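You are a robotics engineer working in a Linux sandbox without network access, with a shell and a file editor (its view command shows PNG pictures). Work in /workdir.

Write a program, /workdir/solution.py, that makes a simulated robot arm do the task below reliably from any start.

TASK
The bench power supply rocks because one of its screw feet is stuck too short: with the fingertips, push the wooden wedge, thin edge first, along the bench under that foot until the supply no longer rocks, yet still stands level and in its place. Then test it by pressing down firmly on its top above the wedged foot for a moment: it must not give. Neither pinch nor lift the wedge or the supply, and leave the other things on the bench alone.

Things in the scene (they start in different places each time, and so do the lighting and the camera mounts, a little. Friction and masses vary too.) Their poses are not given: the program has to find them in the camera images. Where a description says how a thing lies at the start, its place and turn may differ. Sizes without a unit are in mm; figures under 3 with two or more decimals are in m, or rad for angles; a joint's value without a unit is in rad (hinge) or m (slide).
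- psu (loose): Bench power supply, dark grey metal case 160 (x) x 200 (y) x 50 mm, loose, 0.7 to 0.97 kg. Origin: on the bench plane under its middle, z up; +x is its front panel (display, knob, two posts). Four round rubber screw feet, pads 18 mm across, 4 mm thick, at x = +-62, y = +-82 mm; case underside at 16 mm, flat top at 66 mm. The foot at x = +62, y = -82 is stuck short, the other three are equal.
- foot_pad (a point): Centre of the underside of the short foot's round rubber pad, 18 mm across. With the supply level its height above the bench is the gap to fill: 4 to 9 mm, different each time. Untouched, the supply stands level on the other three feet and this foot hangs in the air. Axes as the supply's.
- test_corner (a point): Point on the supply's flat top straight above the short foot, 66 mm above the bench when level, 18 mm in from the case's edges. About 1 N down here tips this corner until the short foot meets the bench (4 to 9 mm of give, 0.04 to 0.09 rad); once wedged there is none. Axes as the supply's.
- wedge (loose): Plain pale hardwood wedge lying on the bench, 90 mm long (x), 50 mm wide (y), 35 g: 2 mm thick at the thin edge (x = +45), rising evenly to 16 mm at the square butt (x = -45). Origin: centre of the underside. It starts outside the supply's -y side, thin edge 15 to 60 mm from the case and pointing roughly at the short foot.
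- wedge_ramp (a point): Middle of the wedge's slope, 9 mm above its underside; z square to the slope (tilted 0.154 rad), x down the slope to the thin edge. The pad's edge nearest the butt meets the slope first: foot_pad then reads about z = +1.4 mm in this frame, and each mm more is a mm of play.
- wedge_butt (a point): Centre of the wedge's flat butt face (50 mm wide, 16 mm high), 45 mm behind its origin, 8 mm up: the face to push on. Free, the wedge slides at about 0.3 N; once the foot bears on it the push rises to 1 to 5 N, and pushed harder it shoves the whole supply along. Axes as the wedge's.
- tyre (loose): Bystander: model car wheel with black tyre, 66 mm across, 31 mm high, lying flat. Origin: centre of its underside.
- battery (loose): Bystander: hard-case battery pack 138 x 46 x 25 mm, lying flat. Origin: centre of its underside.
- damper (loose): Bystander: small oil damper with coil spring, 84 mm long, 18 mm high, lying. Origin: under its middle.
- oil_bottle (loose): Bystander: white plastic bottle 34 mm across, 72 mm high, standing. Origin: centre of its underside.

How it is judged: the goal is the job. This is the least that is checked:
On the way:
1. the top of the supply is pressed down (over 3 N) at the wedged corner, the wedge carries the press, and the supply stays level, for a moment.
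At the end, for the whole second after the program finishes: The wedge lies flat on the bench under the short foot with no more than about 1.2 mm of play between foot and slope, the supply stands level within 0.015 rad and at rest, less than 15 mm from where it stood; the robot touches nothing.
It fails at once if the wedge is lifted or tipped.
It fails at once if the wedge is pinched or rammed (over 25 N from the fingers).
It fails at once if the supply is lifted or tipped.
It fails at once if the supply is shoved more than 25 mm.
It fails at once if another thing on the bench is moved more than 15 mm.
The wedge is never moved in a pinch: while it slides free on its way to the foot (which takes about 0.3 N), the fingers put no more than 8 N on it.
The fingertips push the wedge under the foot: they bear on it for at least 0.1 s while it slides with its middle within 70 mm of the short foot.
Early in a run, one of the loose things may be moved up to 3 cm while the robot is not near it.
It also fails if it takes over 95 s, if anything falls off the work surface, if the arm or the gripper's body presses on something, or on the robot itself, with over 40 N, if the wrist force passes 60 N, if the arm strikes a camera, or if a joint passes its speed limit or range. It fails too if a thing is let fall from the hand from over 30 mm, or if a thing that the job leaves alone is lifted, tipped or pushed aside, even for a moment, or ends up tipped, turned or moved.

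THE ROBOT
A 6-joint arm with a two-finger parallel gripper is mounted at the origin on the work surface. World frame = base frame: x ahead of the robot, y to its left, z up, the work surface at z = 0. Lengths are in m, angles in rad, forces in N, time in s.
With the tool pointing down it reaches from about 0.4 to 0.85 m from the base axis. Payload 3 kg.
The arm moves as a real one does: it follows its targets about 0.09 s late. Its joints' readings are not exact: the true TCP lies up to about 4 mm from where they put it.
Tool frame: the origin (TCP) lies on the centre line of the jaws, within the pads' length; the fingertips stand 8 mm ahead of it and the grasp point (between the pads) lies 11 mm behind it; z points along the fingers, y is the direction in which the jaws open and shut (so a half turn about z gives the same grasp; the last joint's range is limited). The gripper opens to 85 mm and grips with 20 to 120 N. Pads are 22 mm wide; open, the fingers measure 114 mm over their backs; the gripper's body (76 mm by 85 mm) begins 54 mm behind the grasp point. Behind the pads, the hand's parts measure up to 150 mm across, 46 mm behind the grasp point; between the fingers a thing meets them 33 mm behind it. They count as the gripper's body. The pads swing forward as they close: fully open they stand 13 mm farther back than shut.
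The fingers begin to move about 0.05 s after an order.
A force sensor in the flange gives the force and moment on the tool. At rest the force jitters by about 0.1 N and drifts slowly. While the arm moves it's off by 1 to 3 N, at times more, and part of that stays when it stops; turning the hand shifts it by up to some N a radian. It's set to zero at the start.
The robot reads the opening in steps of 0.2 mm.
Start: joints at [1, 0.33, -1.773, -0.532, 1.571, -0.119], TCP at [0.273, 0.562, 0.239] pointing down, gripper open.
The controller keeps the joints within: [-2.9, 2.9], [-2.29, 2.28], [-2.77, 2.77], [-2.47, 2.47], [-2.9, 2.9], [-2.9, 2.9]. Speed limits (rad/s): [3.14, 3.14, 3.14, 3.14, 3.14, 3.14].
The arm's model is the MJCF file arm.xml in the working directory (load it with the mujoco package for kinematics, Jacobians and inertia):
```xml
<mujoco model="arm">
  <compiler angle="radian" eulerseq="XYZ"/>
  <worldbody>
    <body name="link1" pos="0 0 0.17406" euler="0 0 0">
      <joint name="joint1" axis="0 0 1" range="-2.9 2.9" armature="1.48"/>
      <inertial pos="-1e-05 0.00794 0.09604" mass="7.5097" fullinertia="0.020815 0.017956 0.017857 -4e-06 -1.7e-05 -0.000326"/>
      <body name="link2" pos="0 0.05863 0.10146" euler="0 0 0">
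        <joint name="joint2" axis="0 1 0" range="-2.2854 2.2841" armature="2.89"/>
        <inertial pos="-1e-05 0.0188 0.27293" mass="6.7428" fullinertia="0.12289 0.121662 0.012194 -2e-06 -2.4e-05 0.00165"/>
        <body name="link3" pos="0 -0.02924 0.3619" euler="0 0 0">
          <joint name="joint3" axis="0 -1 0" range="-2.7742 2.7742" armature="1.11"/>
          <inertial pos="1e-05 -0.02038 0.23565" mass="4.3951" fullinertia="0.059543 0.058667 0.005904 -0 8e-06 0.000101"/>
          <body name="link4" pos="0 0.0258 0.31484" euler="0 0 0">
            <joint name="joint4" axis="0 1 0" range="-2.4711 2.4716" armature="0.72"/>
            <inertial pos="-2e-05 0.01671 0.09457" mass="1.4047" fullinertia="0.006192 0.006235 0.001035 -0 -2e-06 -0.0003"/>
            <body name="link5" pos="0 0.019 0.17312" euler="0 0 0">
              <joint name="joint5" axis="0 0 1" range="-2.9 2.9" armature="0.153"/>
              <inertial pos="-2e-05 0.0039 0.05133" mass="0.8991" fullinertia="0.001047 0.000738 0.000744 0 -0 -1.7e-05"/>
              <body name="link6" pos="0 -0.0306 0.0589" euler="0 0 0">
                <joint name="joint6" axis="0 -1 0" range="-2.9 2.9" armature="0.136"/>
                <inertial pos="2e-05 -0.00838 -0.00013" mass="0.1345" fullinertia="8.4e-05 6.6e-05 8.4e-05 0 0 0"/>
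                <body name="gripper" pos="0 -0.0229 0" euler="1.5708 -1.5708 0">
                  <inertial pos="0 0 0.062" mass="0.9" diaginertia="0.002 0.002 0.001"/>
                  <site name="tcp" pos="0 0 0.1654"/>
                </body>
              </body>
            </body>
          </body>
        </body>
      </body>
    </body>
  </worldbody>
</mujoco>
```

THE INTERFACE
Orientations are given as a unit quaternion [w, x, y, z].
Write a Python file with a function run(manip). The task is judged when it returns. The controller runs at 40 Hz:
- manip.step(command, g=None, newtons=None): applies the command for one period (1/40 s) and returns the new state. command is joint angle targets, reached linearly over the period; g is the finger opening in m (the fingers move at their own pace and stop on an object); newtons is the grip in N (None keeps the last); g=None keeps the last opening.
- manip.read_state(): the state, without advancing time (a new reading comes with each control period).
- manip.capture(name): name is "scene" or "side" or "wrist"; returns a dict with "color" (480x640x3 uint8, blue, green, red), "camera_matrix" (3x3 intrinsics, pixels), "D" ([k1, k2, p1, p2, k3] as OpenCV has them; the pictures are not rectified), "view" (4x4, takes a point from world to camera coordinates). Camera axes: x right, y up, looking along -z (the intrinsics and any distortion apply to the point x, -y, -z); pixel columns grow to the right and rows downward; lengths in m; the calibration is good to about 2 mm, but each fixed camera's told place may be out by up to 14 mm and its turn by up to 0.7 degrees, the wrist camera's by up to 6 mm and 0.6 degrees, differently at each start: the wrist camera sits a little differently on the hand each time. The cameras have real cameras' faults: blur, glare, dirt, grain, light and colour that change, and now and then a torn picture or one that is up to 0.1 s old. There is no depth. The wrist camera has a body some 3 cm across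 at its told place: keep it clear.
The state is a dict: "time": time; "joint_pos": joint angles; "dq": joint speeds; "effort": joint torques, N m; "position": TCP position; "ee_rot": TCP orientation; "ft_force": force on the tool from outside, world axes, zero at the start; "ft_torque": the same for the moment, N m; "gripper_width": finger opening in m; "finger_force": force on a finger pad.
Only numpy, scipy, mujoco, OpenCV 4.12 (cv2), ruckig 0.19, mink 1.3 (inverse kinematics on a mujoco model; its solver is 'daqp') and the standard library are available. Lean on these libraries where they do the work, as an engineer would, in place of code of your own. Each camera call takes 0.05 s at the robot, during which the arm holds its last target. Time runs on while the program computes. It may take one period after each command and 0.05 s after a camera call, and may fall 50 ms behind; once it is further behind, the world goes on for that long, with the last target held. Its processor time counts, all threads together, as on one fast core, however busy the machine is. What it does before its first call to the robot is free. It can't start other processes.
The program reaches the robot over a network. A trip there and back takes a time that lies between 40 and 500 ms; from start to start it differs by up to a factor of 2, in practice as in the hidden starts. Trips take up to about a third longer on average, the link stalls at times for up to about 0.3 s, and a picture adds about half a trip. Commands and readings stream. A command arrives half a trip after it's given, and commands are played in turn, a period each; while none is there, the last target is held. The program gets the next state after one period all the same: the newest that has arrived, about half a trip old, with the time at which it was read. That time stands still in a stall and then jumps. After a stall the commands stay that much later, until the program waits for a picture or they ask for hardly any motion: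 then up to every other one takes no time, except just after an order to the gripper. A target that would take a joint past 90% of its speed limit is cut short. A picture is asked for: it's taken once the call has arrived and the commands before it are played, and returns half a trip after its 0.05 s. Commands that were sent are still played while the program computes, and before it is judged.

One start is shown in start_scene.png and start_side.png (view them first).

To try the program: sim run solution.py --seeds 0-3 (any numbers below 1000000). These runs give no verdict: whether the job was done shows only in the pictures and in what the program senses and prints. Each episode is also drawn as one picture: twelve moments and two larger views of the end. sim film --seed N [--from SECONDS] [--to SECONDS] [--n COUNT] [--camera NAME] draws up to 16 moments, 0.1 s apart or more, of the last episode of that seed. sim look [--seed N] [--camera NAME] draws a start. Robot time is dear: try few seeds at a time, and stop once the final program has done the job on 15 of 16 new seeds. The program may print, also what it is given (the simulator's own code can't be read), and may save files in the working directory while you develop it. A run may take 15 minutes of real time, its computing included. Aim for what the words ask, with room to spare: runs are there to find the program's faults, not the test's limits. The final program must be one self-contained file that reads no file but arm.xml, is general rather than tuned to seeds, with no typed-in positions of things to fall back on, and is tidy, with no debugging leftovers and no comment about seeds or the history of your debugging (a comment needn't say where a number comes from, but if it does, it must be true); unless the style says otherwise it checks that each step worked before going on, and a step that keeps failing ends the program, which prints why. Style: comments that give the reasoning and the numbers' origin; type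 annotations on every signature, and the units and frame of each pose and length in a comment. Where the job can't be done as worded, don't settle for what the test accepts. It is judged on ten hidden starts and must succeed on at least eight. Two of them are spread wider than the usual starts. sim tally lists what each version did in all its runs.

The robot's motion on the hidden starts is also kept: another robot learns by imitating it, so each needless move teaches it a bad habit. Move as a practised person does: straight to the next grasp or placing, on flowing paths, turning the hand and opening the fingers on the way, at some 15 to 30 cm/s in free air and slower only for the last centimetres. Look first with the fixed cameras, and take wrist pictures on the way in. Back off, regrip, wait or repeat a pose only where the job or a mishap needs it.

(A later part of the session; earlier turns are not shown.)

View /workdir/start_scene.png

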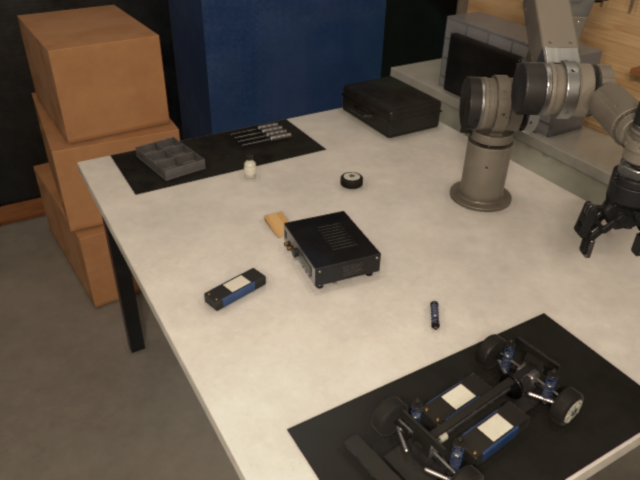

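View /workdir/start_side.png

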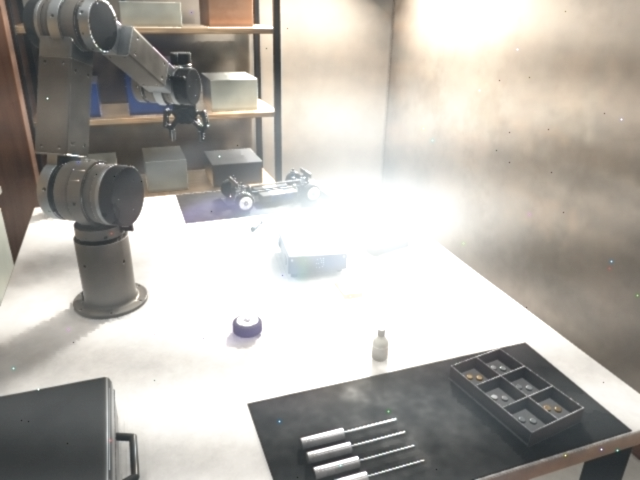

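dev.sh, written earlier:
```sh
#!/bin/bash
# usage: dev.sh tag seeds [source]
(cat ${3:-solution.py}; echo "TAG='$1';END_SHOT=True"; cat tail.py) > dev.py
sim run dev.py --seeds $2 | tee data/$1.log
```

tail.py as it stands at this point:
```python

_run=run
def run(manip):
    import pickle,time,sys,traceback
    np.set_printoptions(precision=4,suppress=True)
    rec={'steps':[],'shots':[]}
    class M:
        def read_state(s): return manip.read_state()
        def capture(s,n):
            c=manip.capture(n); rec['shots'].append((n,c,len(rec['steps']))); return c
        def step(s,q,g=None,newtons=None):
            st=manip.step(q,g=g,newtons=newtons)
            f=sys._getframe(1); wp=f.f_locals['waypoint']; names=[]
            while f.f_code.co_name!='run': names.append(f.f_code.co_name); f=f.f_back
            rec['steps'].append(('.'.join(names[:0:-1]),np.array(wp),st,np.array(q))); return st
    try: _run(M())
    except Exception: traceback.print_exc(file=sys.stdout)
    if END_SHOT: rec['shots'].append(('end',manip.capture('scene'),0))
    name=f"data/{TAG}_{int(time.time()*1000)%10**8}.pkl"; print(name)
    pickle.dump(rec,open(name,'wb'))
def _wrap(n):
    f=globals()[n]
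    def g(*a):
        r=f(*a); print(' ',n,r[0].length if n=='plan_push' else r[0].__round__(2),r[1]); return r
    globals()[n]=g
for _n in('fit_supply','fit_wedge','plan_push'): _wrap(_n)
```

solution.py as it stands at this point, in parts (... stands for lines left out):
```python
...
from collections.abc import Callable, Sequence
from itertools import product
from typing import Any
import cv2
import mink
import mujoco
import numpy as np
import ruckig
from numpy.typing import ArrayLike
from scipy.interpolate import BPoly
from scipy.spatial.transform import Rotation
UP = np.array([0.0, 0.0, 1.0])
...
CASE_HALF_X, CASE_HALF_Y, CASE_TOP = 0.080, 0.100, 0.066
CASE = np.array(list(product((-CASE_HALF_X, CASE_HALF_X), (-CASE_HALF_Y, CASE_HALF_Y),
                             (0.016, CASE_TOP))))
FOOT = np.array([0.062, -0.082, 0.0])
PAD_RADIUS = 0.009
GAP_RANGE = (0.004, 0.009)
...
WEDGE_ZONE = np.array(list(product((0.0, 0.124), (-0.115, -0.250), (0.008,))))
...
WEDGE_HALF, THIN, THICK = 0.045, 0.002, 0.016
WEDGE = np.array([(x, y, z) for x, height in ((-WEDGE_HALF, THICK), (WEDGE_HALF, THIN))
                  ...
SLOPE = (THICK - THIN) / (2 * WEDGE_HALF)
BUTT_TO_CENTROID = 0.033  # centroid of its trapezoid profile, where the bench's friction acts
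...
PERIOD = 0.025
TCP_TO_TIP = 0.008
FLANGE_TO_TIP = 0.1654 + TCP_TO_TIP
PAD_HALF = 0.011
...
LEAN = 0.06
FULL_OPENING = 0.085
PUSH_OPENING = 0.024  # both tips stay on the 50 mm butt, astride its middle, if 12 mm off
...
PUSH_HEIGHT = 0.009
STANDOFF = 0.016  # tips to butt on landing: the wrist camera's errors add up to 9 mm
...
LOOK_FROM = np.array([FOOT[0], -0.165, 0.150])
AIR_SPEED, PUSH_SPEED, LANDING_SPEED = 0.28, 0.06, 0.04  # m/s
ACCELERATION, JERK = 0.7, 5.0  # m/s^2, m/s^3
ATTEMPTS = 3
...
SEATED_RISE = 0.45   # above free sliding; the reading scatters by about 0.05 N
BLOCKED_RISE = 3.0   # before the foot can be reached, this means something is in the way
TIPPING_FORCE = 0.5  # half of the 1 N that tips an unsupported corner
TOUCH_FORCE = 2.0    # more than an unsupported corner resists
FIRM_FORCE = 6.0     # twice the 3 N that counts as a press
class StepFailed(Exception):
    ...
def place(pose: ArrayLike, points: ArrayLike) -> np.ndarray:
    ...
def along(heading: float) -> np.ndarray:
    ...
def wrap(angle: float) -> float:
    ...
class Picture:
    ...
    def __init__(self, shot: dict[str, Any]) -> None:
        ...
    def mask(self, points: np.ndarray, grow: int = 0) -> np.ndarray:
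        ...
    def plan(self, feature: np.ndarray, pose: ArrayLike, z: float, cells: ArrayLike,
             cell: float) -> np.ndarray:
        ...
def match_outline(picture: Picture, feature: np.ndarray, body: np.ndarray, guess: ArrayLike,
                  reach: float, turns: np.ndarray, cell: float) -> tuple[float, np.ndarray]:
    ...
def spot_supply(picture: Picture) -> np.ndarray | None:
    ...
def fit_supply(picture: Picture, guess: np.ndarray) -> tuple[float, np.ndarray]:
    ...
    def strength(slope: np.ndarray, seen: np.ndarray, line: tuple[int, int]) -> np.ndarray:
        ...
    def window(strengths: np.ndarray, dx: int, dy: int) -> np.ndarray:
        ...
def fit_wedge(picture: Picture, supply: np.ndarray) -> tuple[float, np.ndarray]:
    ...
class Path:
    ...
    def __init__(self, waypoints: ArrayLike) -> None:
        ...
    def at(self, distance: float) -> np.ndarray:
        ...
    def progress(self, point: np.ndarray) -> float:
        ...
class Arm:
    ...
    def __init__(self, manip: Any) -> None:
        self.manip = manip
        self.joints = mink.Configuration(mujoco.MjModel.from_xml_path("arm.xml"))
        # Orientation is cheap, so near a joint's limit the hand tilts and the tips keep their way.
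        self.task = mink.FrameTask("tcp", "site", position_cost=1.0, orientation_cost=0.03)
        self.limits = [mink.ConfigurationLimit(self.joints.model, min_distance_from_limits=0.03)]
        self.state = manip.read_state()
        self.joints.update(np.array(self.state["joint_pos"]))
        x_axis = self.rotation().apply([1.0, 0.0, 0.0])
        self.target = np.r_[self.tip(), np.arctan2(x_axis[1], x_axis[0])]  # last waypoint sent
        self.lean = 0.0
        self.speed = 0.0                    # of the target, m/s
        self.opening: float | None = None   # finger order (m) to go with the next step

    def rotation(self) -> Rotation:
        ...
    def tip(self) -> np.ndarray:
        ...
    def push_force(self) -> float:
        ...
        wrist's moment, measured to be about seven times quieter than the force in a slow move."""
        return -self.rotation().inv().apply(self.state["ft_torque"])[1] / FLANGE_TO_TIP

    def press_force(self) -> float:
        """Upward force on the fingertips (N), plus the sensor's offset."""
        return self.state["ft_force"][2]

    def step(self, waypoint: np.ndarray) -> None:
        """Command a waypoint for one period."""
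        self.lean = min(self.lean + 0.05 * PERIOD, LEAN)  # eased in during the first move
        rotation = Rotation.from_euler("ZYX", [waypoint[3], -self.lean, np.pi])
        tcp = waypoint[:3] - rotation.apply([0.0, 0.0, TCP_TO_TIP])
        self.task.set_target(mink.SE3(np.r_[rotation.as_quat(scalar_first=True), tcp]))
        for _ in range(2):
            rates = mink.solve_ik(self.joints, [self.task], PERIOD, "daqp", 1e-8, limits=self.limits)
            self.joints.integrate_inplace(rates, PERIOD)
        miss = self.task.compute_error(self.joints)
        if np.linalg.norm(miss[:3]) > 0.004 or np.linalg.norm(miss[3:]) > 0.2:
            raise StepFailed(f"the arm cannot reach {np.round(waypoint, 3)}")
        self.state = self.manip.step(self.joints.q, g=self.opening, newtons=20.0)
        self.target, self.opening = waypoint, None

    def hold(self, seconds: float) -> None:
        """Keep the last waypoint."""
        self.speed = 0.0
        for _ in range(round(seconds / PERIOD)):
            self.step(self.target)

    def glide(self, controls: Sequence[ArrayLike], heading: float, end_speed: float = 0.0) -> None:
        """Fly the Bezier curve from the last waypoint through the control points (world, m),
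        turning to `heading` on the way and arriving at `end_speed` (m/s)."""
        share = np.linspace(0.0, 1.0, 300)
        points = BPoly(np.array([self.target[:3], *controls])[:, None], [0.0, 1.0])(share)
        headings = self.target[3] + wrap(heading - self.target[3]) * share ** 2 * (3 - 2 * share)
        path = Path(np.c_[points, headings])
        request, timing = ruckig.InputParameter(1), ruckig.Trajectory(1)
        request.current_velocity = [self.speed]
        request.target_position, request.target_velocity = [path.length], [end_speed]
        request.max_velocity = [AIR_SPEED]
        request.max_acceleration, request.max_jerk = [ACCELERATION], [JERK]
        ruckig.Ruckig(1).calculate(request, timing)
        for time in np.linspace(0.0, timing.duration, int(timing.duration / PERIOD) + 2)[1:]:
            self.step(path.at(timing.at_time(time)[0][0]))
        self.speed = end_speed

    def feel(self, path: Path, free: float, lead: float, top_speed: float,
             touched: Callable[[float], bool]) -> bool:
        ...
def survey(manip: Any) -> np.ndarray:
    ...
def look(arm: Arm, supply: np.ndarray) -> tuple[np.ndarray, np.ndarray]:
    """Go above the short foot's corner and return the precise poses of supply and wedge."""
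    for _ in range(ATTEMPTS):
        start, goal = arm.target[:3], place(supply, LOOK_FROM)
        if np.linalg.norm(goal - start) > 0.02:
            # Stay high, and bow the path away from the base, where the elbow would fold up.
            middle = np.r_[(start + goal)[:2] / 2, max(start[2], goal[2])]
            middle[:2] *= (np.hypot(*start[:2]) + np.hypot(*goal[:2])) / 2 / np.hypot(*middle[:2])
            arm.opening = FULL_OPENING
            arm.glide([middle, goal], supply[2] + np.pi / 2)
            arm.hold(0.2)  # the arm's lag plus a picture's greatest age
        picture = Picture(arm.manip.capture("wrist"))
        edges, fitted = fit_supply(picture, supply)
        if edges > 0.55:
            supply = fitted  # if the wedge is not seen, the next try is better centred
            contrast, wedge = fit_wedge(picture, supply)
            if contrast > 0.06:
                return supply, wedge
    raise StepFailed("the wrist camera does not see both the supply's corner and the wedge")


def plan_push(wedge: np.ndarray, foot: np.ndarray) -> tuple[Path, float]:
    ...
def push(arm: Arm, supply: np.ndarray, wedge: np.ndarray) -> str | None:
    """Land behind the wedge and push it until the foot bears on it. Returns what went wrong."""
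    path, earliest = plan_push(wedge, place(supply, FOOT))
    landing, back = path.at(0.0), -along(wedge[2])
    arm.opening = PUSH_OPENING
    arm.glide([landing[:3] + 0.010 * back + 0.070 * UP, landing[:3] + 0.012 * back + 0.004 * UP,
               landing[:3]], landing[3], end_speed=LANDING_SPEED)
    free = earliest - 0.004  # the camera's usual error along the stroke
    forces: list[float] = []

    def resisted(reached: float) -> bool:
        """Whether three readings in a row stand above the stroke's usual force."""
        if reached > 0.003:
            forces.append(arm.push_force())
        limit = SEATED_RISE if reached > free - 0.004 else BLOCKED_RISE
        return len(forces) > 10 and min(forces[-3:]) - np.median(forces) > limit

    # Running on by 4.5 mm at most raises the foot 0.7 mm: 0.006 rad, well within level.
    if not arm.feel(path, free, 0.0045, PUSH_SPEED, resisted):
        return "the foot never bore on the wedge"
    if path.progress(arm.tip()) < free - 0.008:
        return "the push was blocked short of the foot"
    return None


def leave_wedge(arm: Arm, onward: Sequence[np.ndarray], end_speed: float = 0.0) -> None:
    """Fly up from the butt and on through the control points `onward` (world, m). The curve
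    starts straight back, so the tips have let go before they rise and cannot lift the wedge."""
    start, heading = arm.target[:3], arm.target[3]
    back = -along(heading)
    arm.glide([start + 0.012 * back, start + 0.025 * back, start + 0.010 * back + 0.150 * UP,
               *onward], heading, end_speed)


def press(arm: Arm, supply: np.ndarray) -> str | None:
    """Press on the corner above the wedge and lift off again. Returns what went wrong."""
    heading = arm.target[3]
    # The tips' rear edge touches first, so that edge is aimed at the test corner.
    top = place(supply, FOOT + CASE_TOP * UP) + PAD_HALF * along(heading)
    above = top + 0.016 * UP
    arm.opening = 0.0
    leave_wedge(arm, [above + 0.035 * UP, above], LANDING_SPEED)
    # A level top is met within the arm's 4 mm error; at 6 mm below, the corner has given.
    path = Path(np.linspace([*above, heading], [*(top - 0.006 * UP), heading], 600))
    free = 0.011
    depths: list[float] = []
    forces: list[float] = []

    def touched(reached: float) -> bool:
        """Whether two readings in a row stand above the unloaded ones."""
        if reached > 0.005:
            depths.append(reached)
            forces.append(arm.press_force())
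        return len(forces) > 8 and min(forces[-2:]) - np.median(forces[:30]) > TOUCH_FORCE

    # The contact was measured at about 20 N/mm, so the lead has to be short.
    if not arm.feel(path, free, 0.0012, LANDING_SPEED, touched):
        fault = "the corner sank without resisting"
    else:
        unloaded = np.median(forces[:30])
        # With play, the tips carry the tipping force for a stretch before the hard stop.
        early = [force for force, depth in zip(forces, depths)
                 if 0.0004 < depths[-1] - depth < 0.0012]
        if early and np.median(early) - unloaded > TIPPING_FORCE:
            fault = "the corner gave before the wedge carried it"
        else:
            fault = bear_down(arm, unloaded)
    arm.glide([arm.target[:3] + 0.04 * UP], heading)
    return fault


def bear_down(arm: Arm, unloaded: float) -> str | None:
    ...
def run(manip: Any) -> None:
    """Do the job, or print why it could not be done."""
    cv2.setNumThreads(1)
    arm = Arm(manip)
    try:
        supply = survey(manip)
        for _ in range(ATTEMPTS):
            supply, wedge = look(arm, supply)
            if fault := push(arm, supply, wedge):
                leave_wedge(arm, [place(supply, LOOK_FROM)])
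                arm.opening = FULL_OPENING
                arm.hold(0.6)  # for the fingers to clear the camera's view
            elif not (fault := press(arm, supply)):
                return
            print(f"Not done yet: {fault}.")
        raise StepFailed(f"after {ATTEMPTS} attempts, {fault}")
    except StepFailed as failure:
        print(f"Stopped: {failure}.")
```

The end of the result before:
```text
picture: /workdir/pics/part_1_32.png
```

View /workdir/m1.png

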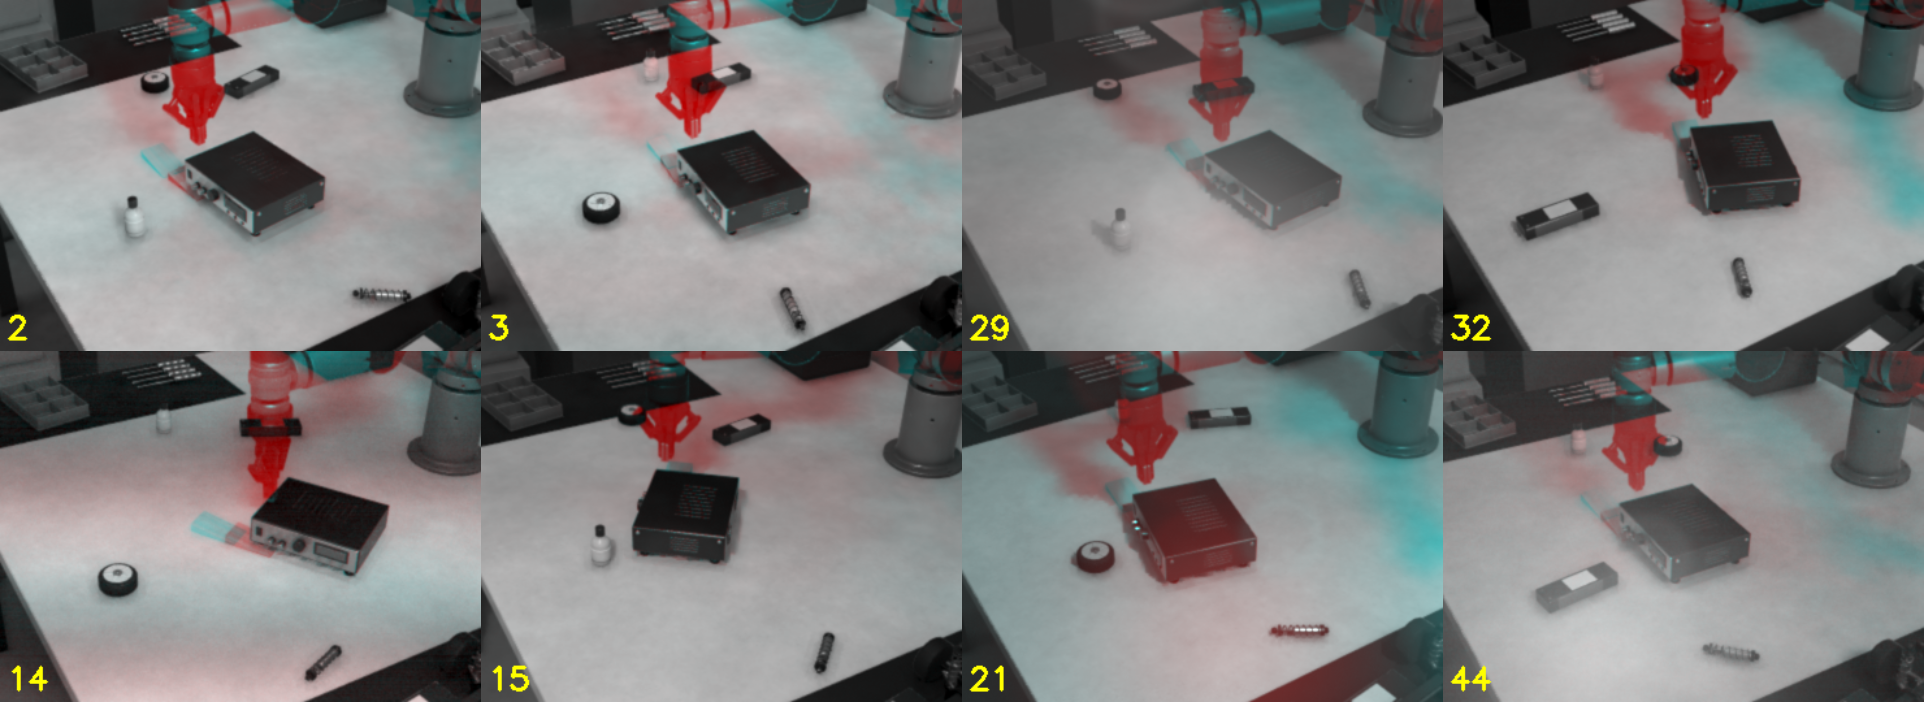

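```bash
cd /workdir; python - <<'E'
s=open('solution.py').read()
def rep(a,b):
    global s
    assert s.count(a)==1,a
    s=s.replace(a,b)
rep('''        self.speed = 0.0                    # of the target, m/s
        self.opening: float | None = None   # finger order (m) to go with the next step
''','''        self.speed = 0.0  # of the target, m/s
''')
rep('''    def step(self, waypoint: np.ndarray) -> None:
        """Command a waypoint for one period."""''','''    def step(self, waypoint: np.ndarray, opening: float | None = None) -> None:
        """Command a waypoint for one period, and a new finger opening (m) if one is given."""''')
rep("g=self.opening, newtons=20.0)\n        self.target, self.opening = waypoint, None","g=opening, newtons=20.0)\n        self.target = waypoint")
rep('''    def glide(self, controls: Sequence[ArrayLike], heading: float, end_speed: float = 0.0) -> None:
        """Fly the Bezier curve from the last waypoint through the control points (world, m),
        turning to `heading` on the way and arriving at `end_speed` (m/s)."""''','''    def glide(self, controls: Sequence[ArrayLike], heading: float, opening: float | None = None,
              end_speed: float = 0.0) -> None:
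        """Fly the Bezier curve from the last waypoint with the given control points (world, m)
        and arrive at `end_speed` (m/s). The hand turns to `heading` on the way; the fingers
        go to `opening` (m) after the first centimetre, once clear of what they touched."""''')
rep('''            self.step(path.at(timing.at_time(time)[0][0]))
''','''            distance = timing.at_time(time)[0][0]
            if distance > 0.010:
                self.step(path.at(distance), opening)
                opening = None
            else:
                self.step(path.at(distance))
''')
rep('''            arm.opening = FULL_OPENING
            arm.glide([middle, goal], supply[2] + np.pi / 2)
            arm.hold(0.2)''','''            arm.glide([middle, goal], supply[2] + np.pi / 2, FULL_OPENING)
        arm.hold(0.2)''')
rep("    arm.opening = PUSH_OPENING\n","")
rep("landing[3], end_speed=LANDING_SPEED)","landing[3], PUSH_OPENING, LANDING_SPEED)")
rep("def leave_wedge(arm: Arm, onward: Sequence[np.ndarray], end_speed: float = 0.0) -> None:","def leave_wedge(arm: Arm, onward: Sequence[np.ndarray], opening: float,\n                end_speed: float = 0.0) -> None:")
rep("*onward], heading, end_speed)","*onward], heading, opening, end_speed)")
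rep("    arm.opening = 0.0\n    leave_wedge(arm, [above + 0.035 * UP, above], LANDING_SPEED)","    leave_wedge(arm, [above + 0.035 * UP, above], 0.0, LANDING_SPEED)")
rep('''LOOK_FROM)])
                arm.opening = FULL_OPENING
                arm.hold(0.6)  # for the fingers to clear the camera's view
''','''LOOK_FROM)], FULL_OPENING)
''')
open('solution.py','w').write(s)

t=open('tail.py').read()
t=t.replace("    if END_SHOT:","""    try:
        A=KEEP['arm']; s0=KEEP['fit_supply'][-1]; first=[x for x in rec['shots'] if x[0]=='wrist'][0]
        wp=rec['steps'][first[2]-1][1]; A.manip=manip
        A.glide([A.target[:3]+.05*UP,wp[:3]],wp[3],.085);A.hold(.4)
        sh=manip.capture('wrist'); rec['shots'].append(('wrist',sh,0)); p=Picture(sh)
        s1=fit_supply(p,s0)[1]; w=fit_wedge(p,s1)[1]; f=place(s1,FOOT)-np.r_[w[:2],0]
        print('  END supply corner moved mm',(place(s1,FOOT)-place(KEEP['fit_supply'][0],FOOT))[:2]*1000,'foot aside %.1f mm, implied gap %.1f mm'%(f@along(w[2]+np.pi/2)*1000,(THIN+SLOPE*(.045-f@along(w[2])+.009))*1000))
    except Exception: traceback.print_exc(file=sys.stdout)
    if END_SHOT:""")
t=t.replace("r=f(*a); print","r=f(*a); KEEP.setdefault(n,[]).append(r[1]); print")
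t+='''
KEEP={}
_init=Arm.__init__
def _i(s,m): _init(s,m); KEEP['arm']=s
Arm.__init__=_i
'''
open('tail.py','w').write(t)
open('inject.py','w').write(s+'''
_feel=Arm.feel; _n=[0]
def feel(self,path,free,lead,top,touched):
    _n[0]+=1
    if _n[0]==1:
        # seed 15 seats 23.5 mm past free, 32 at 26, 14 at 27
        h=path.at(0)[3]; cut,ret=(.010,True) if h<1 else (.004,True) if h<1.5 else (.008,False)
        _feel(self,path,free,lead,top,lambda r: touched(r) or r>free+cut); return ret
    return _feel(self,path,free,lead,top,touched)
Arm.feel=feel
''')
E
./dev.sh c 15,32,14 inject.py; python an.py c
```

View /workdir/m2.png

View /workdir/m1.png

```text
seed 15: ran (10.91 s, 0.16 s of it while the program computed)
  peaks (forces smoothed over 0.04 s; joint_speed as a share of its limit): {'wrist_N': 2.24, 'joint_speed': 0.28}
  printed:
      fit_supply 0.97 [ 0.574   0.0113 -0.6807]
      fit_wedge 0.14 [ 0.5064 -0.1596  0.8814]
      plan_push 0.11051152814077378 0.06851122103299656
    Traceback (most recent call last):
      File "/workdir/dev.py", line 544, in run
        try: _run(M())
             ~~~~^^^^^
      File "/workdir/dev.py", line 510, in run
        if fault := push(arm, supply, wedge):
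                    ~~~~^^^^^^^^^^^^^^^^^^^^
      File "/workdir/dev.py", line 432, in push
        if not arm.feel(path, free, 0.0045, PUSH_SPEED, resisted):
               ~~~~~~~~^^^^^^^^^^^^^^^^^^^^^^^^^^^^^^^^^^^^^^^^^^
      File "/workdir/dev.py", line 521, in feel
        _n[0]+=1
    TypeError: can only concatenate str (not "int") to str
      fit_supply 0.97 [ 0.574   0.0113 -0.6807]
      fit_wedge 0.14 [ 0.5064 -0.1588  0.8901]
      END supply corner moved mm [0. 0.] foot aside -7.5 mm, implied gap -4.0 mm
    data/c_13923253.pkl
seed 32: ran (10.59 s, 0.23 s of it while the program computed)
  peaks (forces smoothed over 0.04 s; joint_speed as a share of its limit): {'wrist_N': 1.91, 'joint_speed': 0.37}
  printed:
      fit_supply 0.99 [ 0.4583  0.1064 -0.4363]
      fit_wedge 0.17 [ 0.4548 -0.071   1.2392]
      plan_push 0.09780932009652919 0.05560926993179703
    Traceback (most recent call last):
      File "/workdir/dev.py", line 544, in run
        try: _run(M())
             ~~~~^^^^^
      File "/workdir/dev.py", line 510, in run
        if fault := push(arm, supply, wedge):
                    ~~~~^^^^^^^^^^^^^^^^^^^^
      File "/workdir/dev.py", line 432, in push
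        if not arm.feel(path, free, 0.0045, PUSH_SPEED, resisted):
               ~~~~~~~~^^^^^^^^^^^^^^^^^^^^^^^^^^^^^^^^^^^^^^^^^^
      File "/workdir/dev.py", line 521, in feel
        _n[0]+=1
    TypeError: can only concatenate str (not "int") to str
      fit_supply 0.99 [ 0.4583  0.1064 -0.4363]
      fit_wedge 0.17 [ 0.4548 -0.071   1.2479]
      END supply corner moved mm [0. 0.] foot aside 0.7 mm, implied gap -2.2 mm
    data/c_13922906.pkl
seed 14: ran (10.15 s, 0.23 s of it while the program computed)
  peaks (forces smoothed over 0.04 s; joint_speed as a share of its limit): {'wrist_N': 2.47, 'joint_speed': 0.39}
  printed:
      fit_supply 0.98 [0.4341 0.1299 0.5585]
      fit_wedge 0.16 [0.5784 0.018  2.1118]
      plan_push 0.10622310176185992 0.06422302428902828
    Traceback (most recent call last):
      File "/workdir/dev.py", line 544, in run
        try: _run(M())
             ~~~~^^^^^
      File "/workdir/dev.py", line 510, in run
        if fault := push(arm, supply, wedge):
                    ~~~~^^^^^^^^^^^^^^^^^^^^
      File "/workdir/dev.py", line 432, in push
        if not arm.feel(path, free, 0.0045, PUSH_SPEED, resisted):
               ~~~~~~~~^^^^^^^^^^^^^^^^^^^^^^^^^^^^^^^^^^^^^^^^^^
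      File "/workdir/dev.py", line 521, in feel
        _n[0]+=1
    TypeError: can only concatenate str (not "int") to str
      fit_supply 0.98 [0.4341 0.1299 0.5585]
      fit_wedge 0.16 [0.5784 0.018  2.1118]
      END supply corner moved mm [0. 0.] foot aside 2.6 mm, implied gap -3.5 mm
    data/c_13922923.pkl
seed 14 drawn, picture: /workdir/pics/film_17_14.png
seed 15 drawn, picture: /workdir/pics/film_17_15.png
seed 32 drawn, picture: /workdir/pics/film_17_32.png
3 run
```

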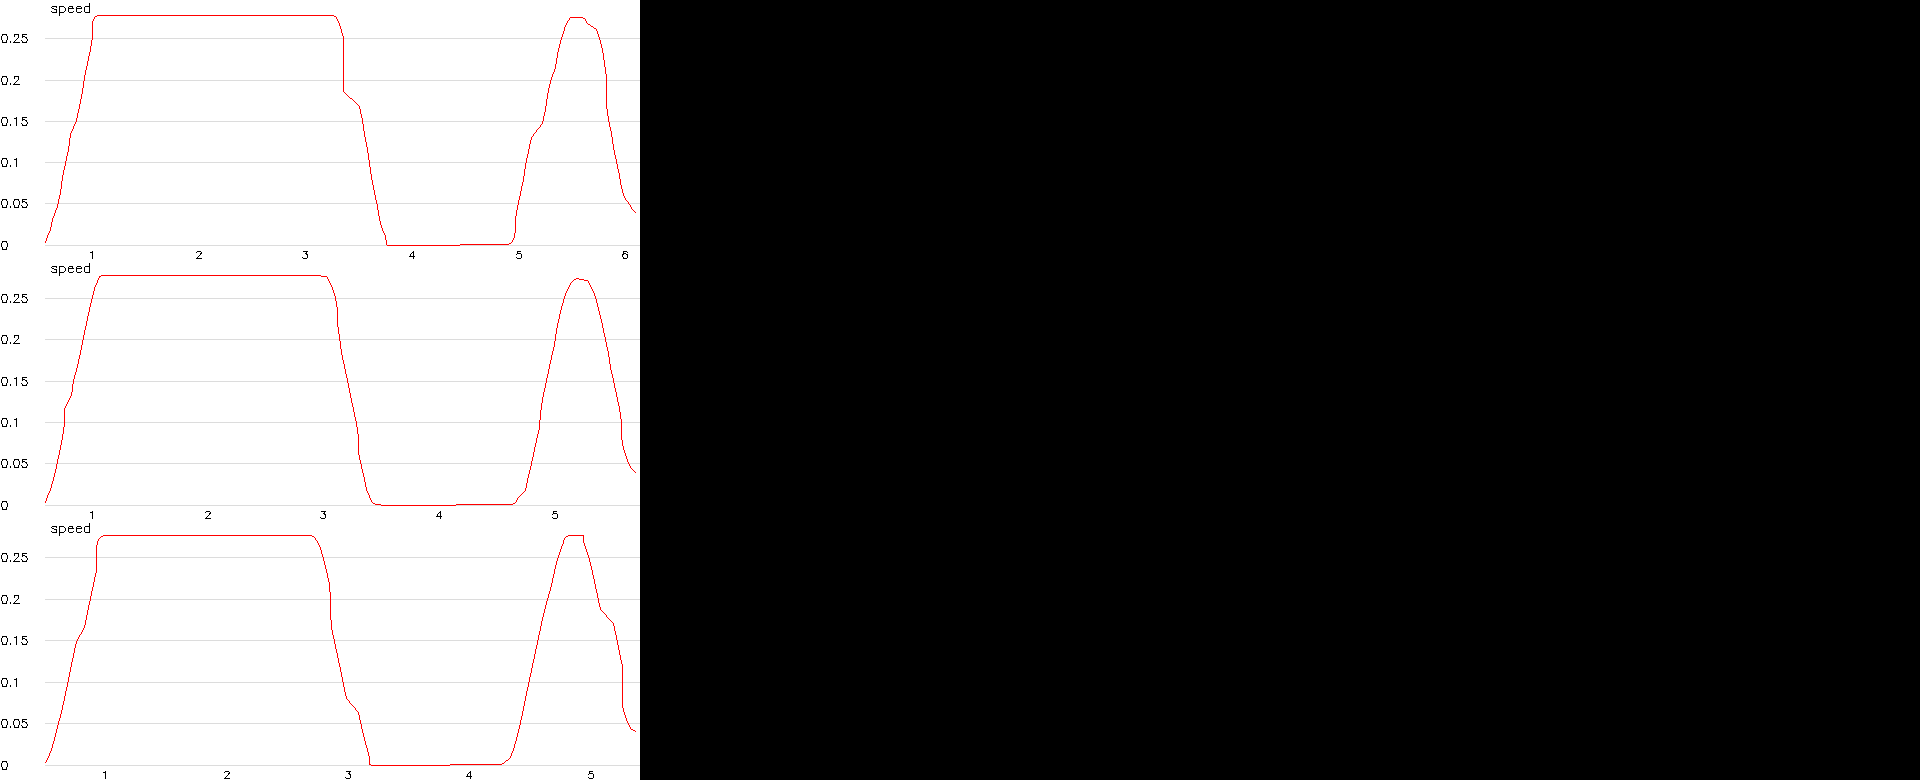

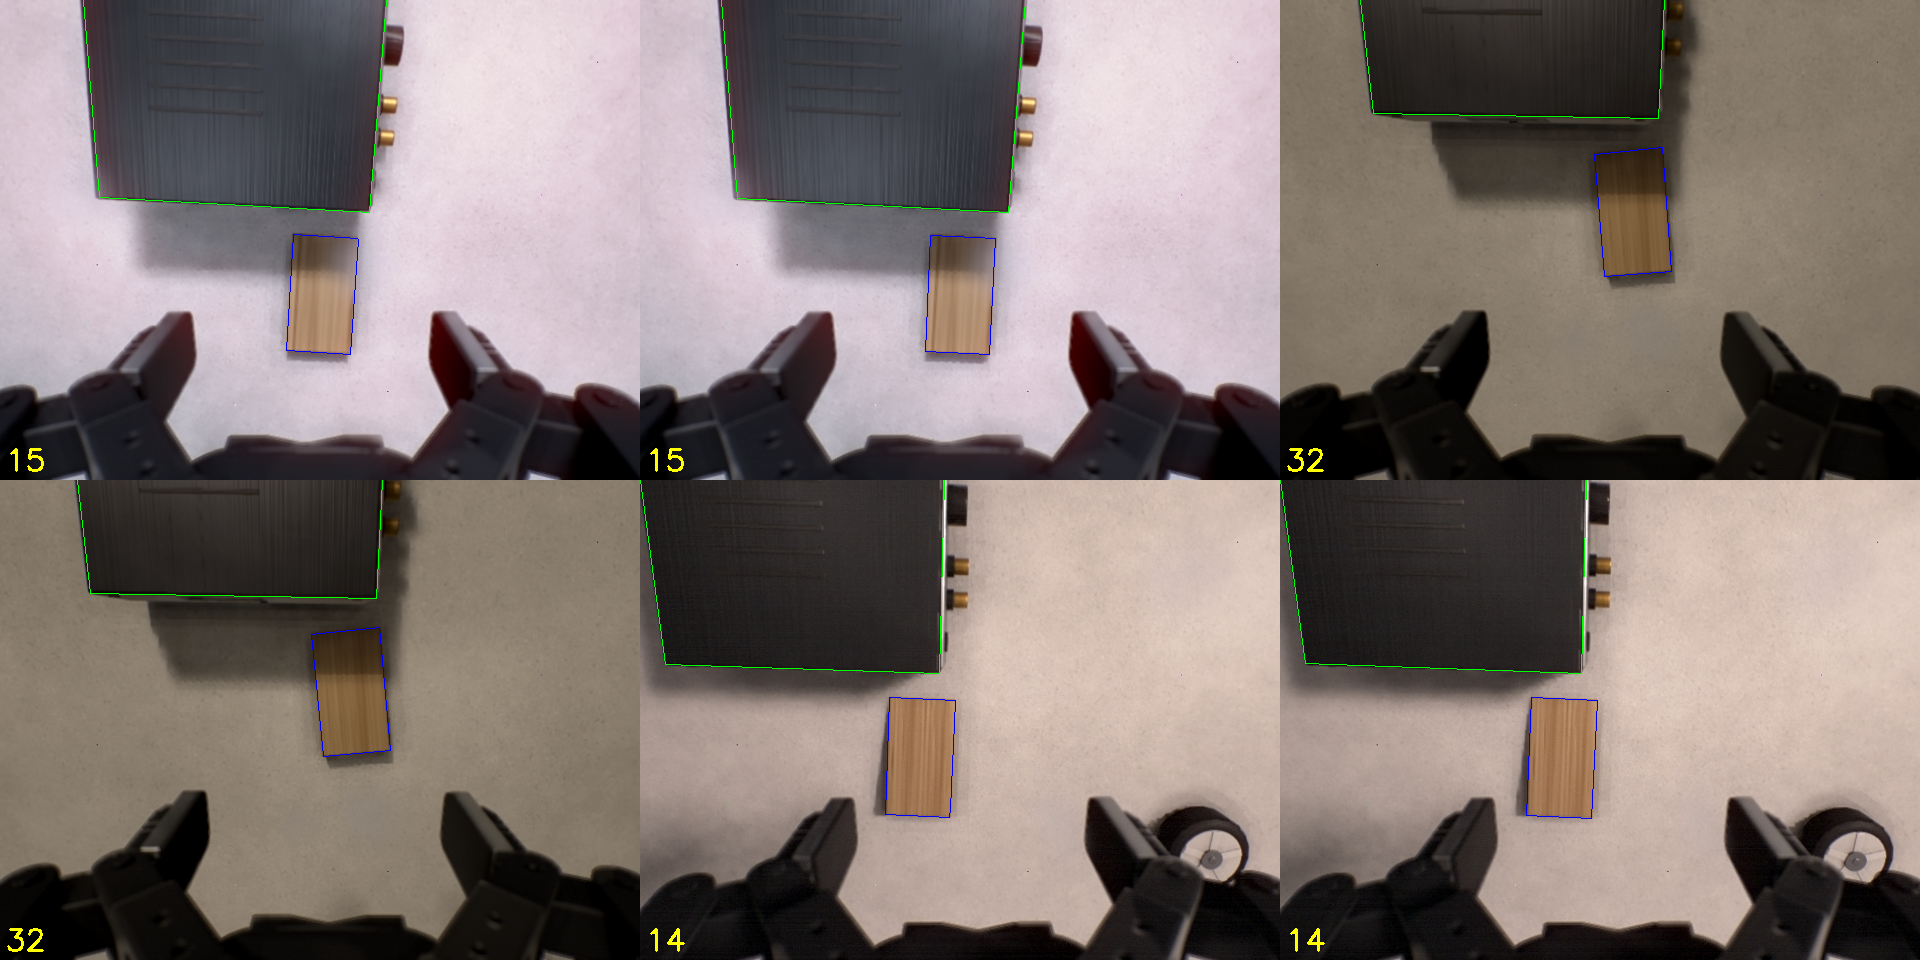

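```bash
cd /workdir; sed -i 's/_n\[0\]/_cnt[0]/g; s/_n=\[0\]/_cnt=[0]/' inject.py; ./dev.sh c 15,32,14 inject.py; python an.py c
```

View /workdir/m2.png

View /workdir/m1.png

```text
seed 15: ran (40.72 s, 0.5 s of it while the program computed)
  peaks (forces smoothed over 0.04 s; joint_speed as a share of its limit): {'wrist_N': 14.38, 'joint_speed': 0.33}
  printed:
      fit_supply 0.97 [ 0.574   0.0113 -0.6807]
      fit_wedge 0.14 [ 0.5064 -0.1596  0.8814]
      plan_push 0.11051152814077378 0.06851122103299656
    Not done yet: the corner gave under the press.
      fit_supply 0.95 [ 0.5726  0.0124 -0.6632]
      fit_wedge 0.11 [ 0.5266 -0.1363  0.8116]
      plan_push 0.08080342189985584 0.038603338448268826
    Pressed the corner with 12 N and it did not give.
      fit_supply 0.95 [ 0.5746  0.0121 -0.6807]
      fit_wedge 0.1 [ 0.587  -0.2454  1.021 ]
      END supply corner moved mm [0.6293 0.7771] foot aside 94.3 mm, implied gap -8.8 mm
    data/c_13980669.pkl
seed 32: ran (38.51 s, 0.4 s of it while the program computed)
  peaks (forces smoothed over 0.04 s; joint_speed as a share of its limit): {'wrist_N': 14.47, 'joint_speed': 0.37}
  printed:
      fit_supply 0.99 [ 0.4583  0.1064 -0.4363]
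      fit_wedge 0.17 [ 0.4548 -0.071   1.2392]
      plan_push 0.09780932009652919 0.05560926993179703
    Not done yet: the corner gave under the press.
      fit_supply 0.91 [ 0.4569  0.1059 -0.4363]
      fit_wedge 0.1 [ 0.4601 -0.055   1.2479]
      plan_push 0.08002992110522858 0.037829103652523774
    Pressed the corner with 12 N and it did not give.
      fit_supply 0.98 [ 0.4571  0.108  -0.4189]
      fit_wedge 0.08 [ 0.4628 -0.0457  1.2217]
      END supply corner moved mm [0.561  2.0516] foot aside 1.8 mm, implied gap 1.6 mm
    data/c_13974366.pkl
seed 14: ran (29.91 s, 0.33 s of it while the program computed)
  peaks (forces smoothed over 0.04 s; joint_speed as a share of its limit): {'wrist_N': 13.85, 'joint_speed': 0.39}
  printed:
      fit_supply 0.98 [0.4341 0.1299 0.5585]
      fit_wedge 0.16 [0.5784 0.018  2.1118]
      plan_push 0.10622310176185992 0.06422302428902828
    Not done yet: the foot never bore on the wedge.
      fit_supply 0.94 [0.4341 0.1299 0.5585]
      fit_wedge 0.1 [0.5526 0.0622 2.1293]
      plan_push 0.055367644376076226 0.0130000000000006
    Pressed the corner with 11 N and it did not give.
      fit_supply 0.95 [0.433  0.1304 0.576 ]
      fit_wedge 0.09 [0.5401 0.0795 2.1729]
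      END supply corner moved mm [-0.5523  2.1271] foot aside -0.3 mm, implied gap 7.4 mm
    data/c_13969753.pkl
seed 14 drawn, picture: /workdir/pics/film_20_14.png
seed 15 drawn, picture: /workdir/pics/film_20_15.png
seed 32 drawn, picture: /workdir/pics/film_20_32.png
3 run
```

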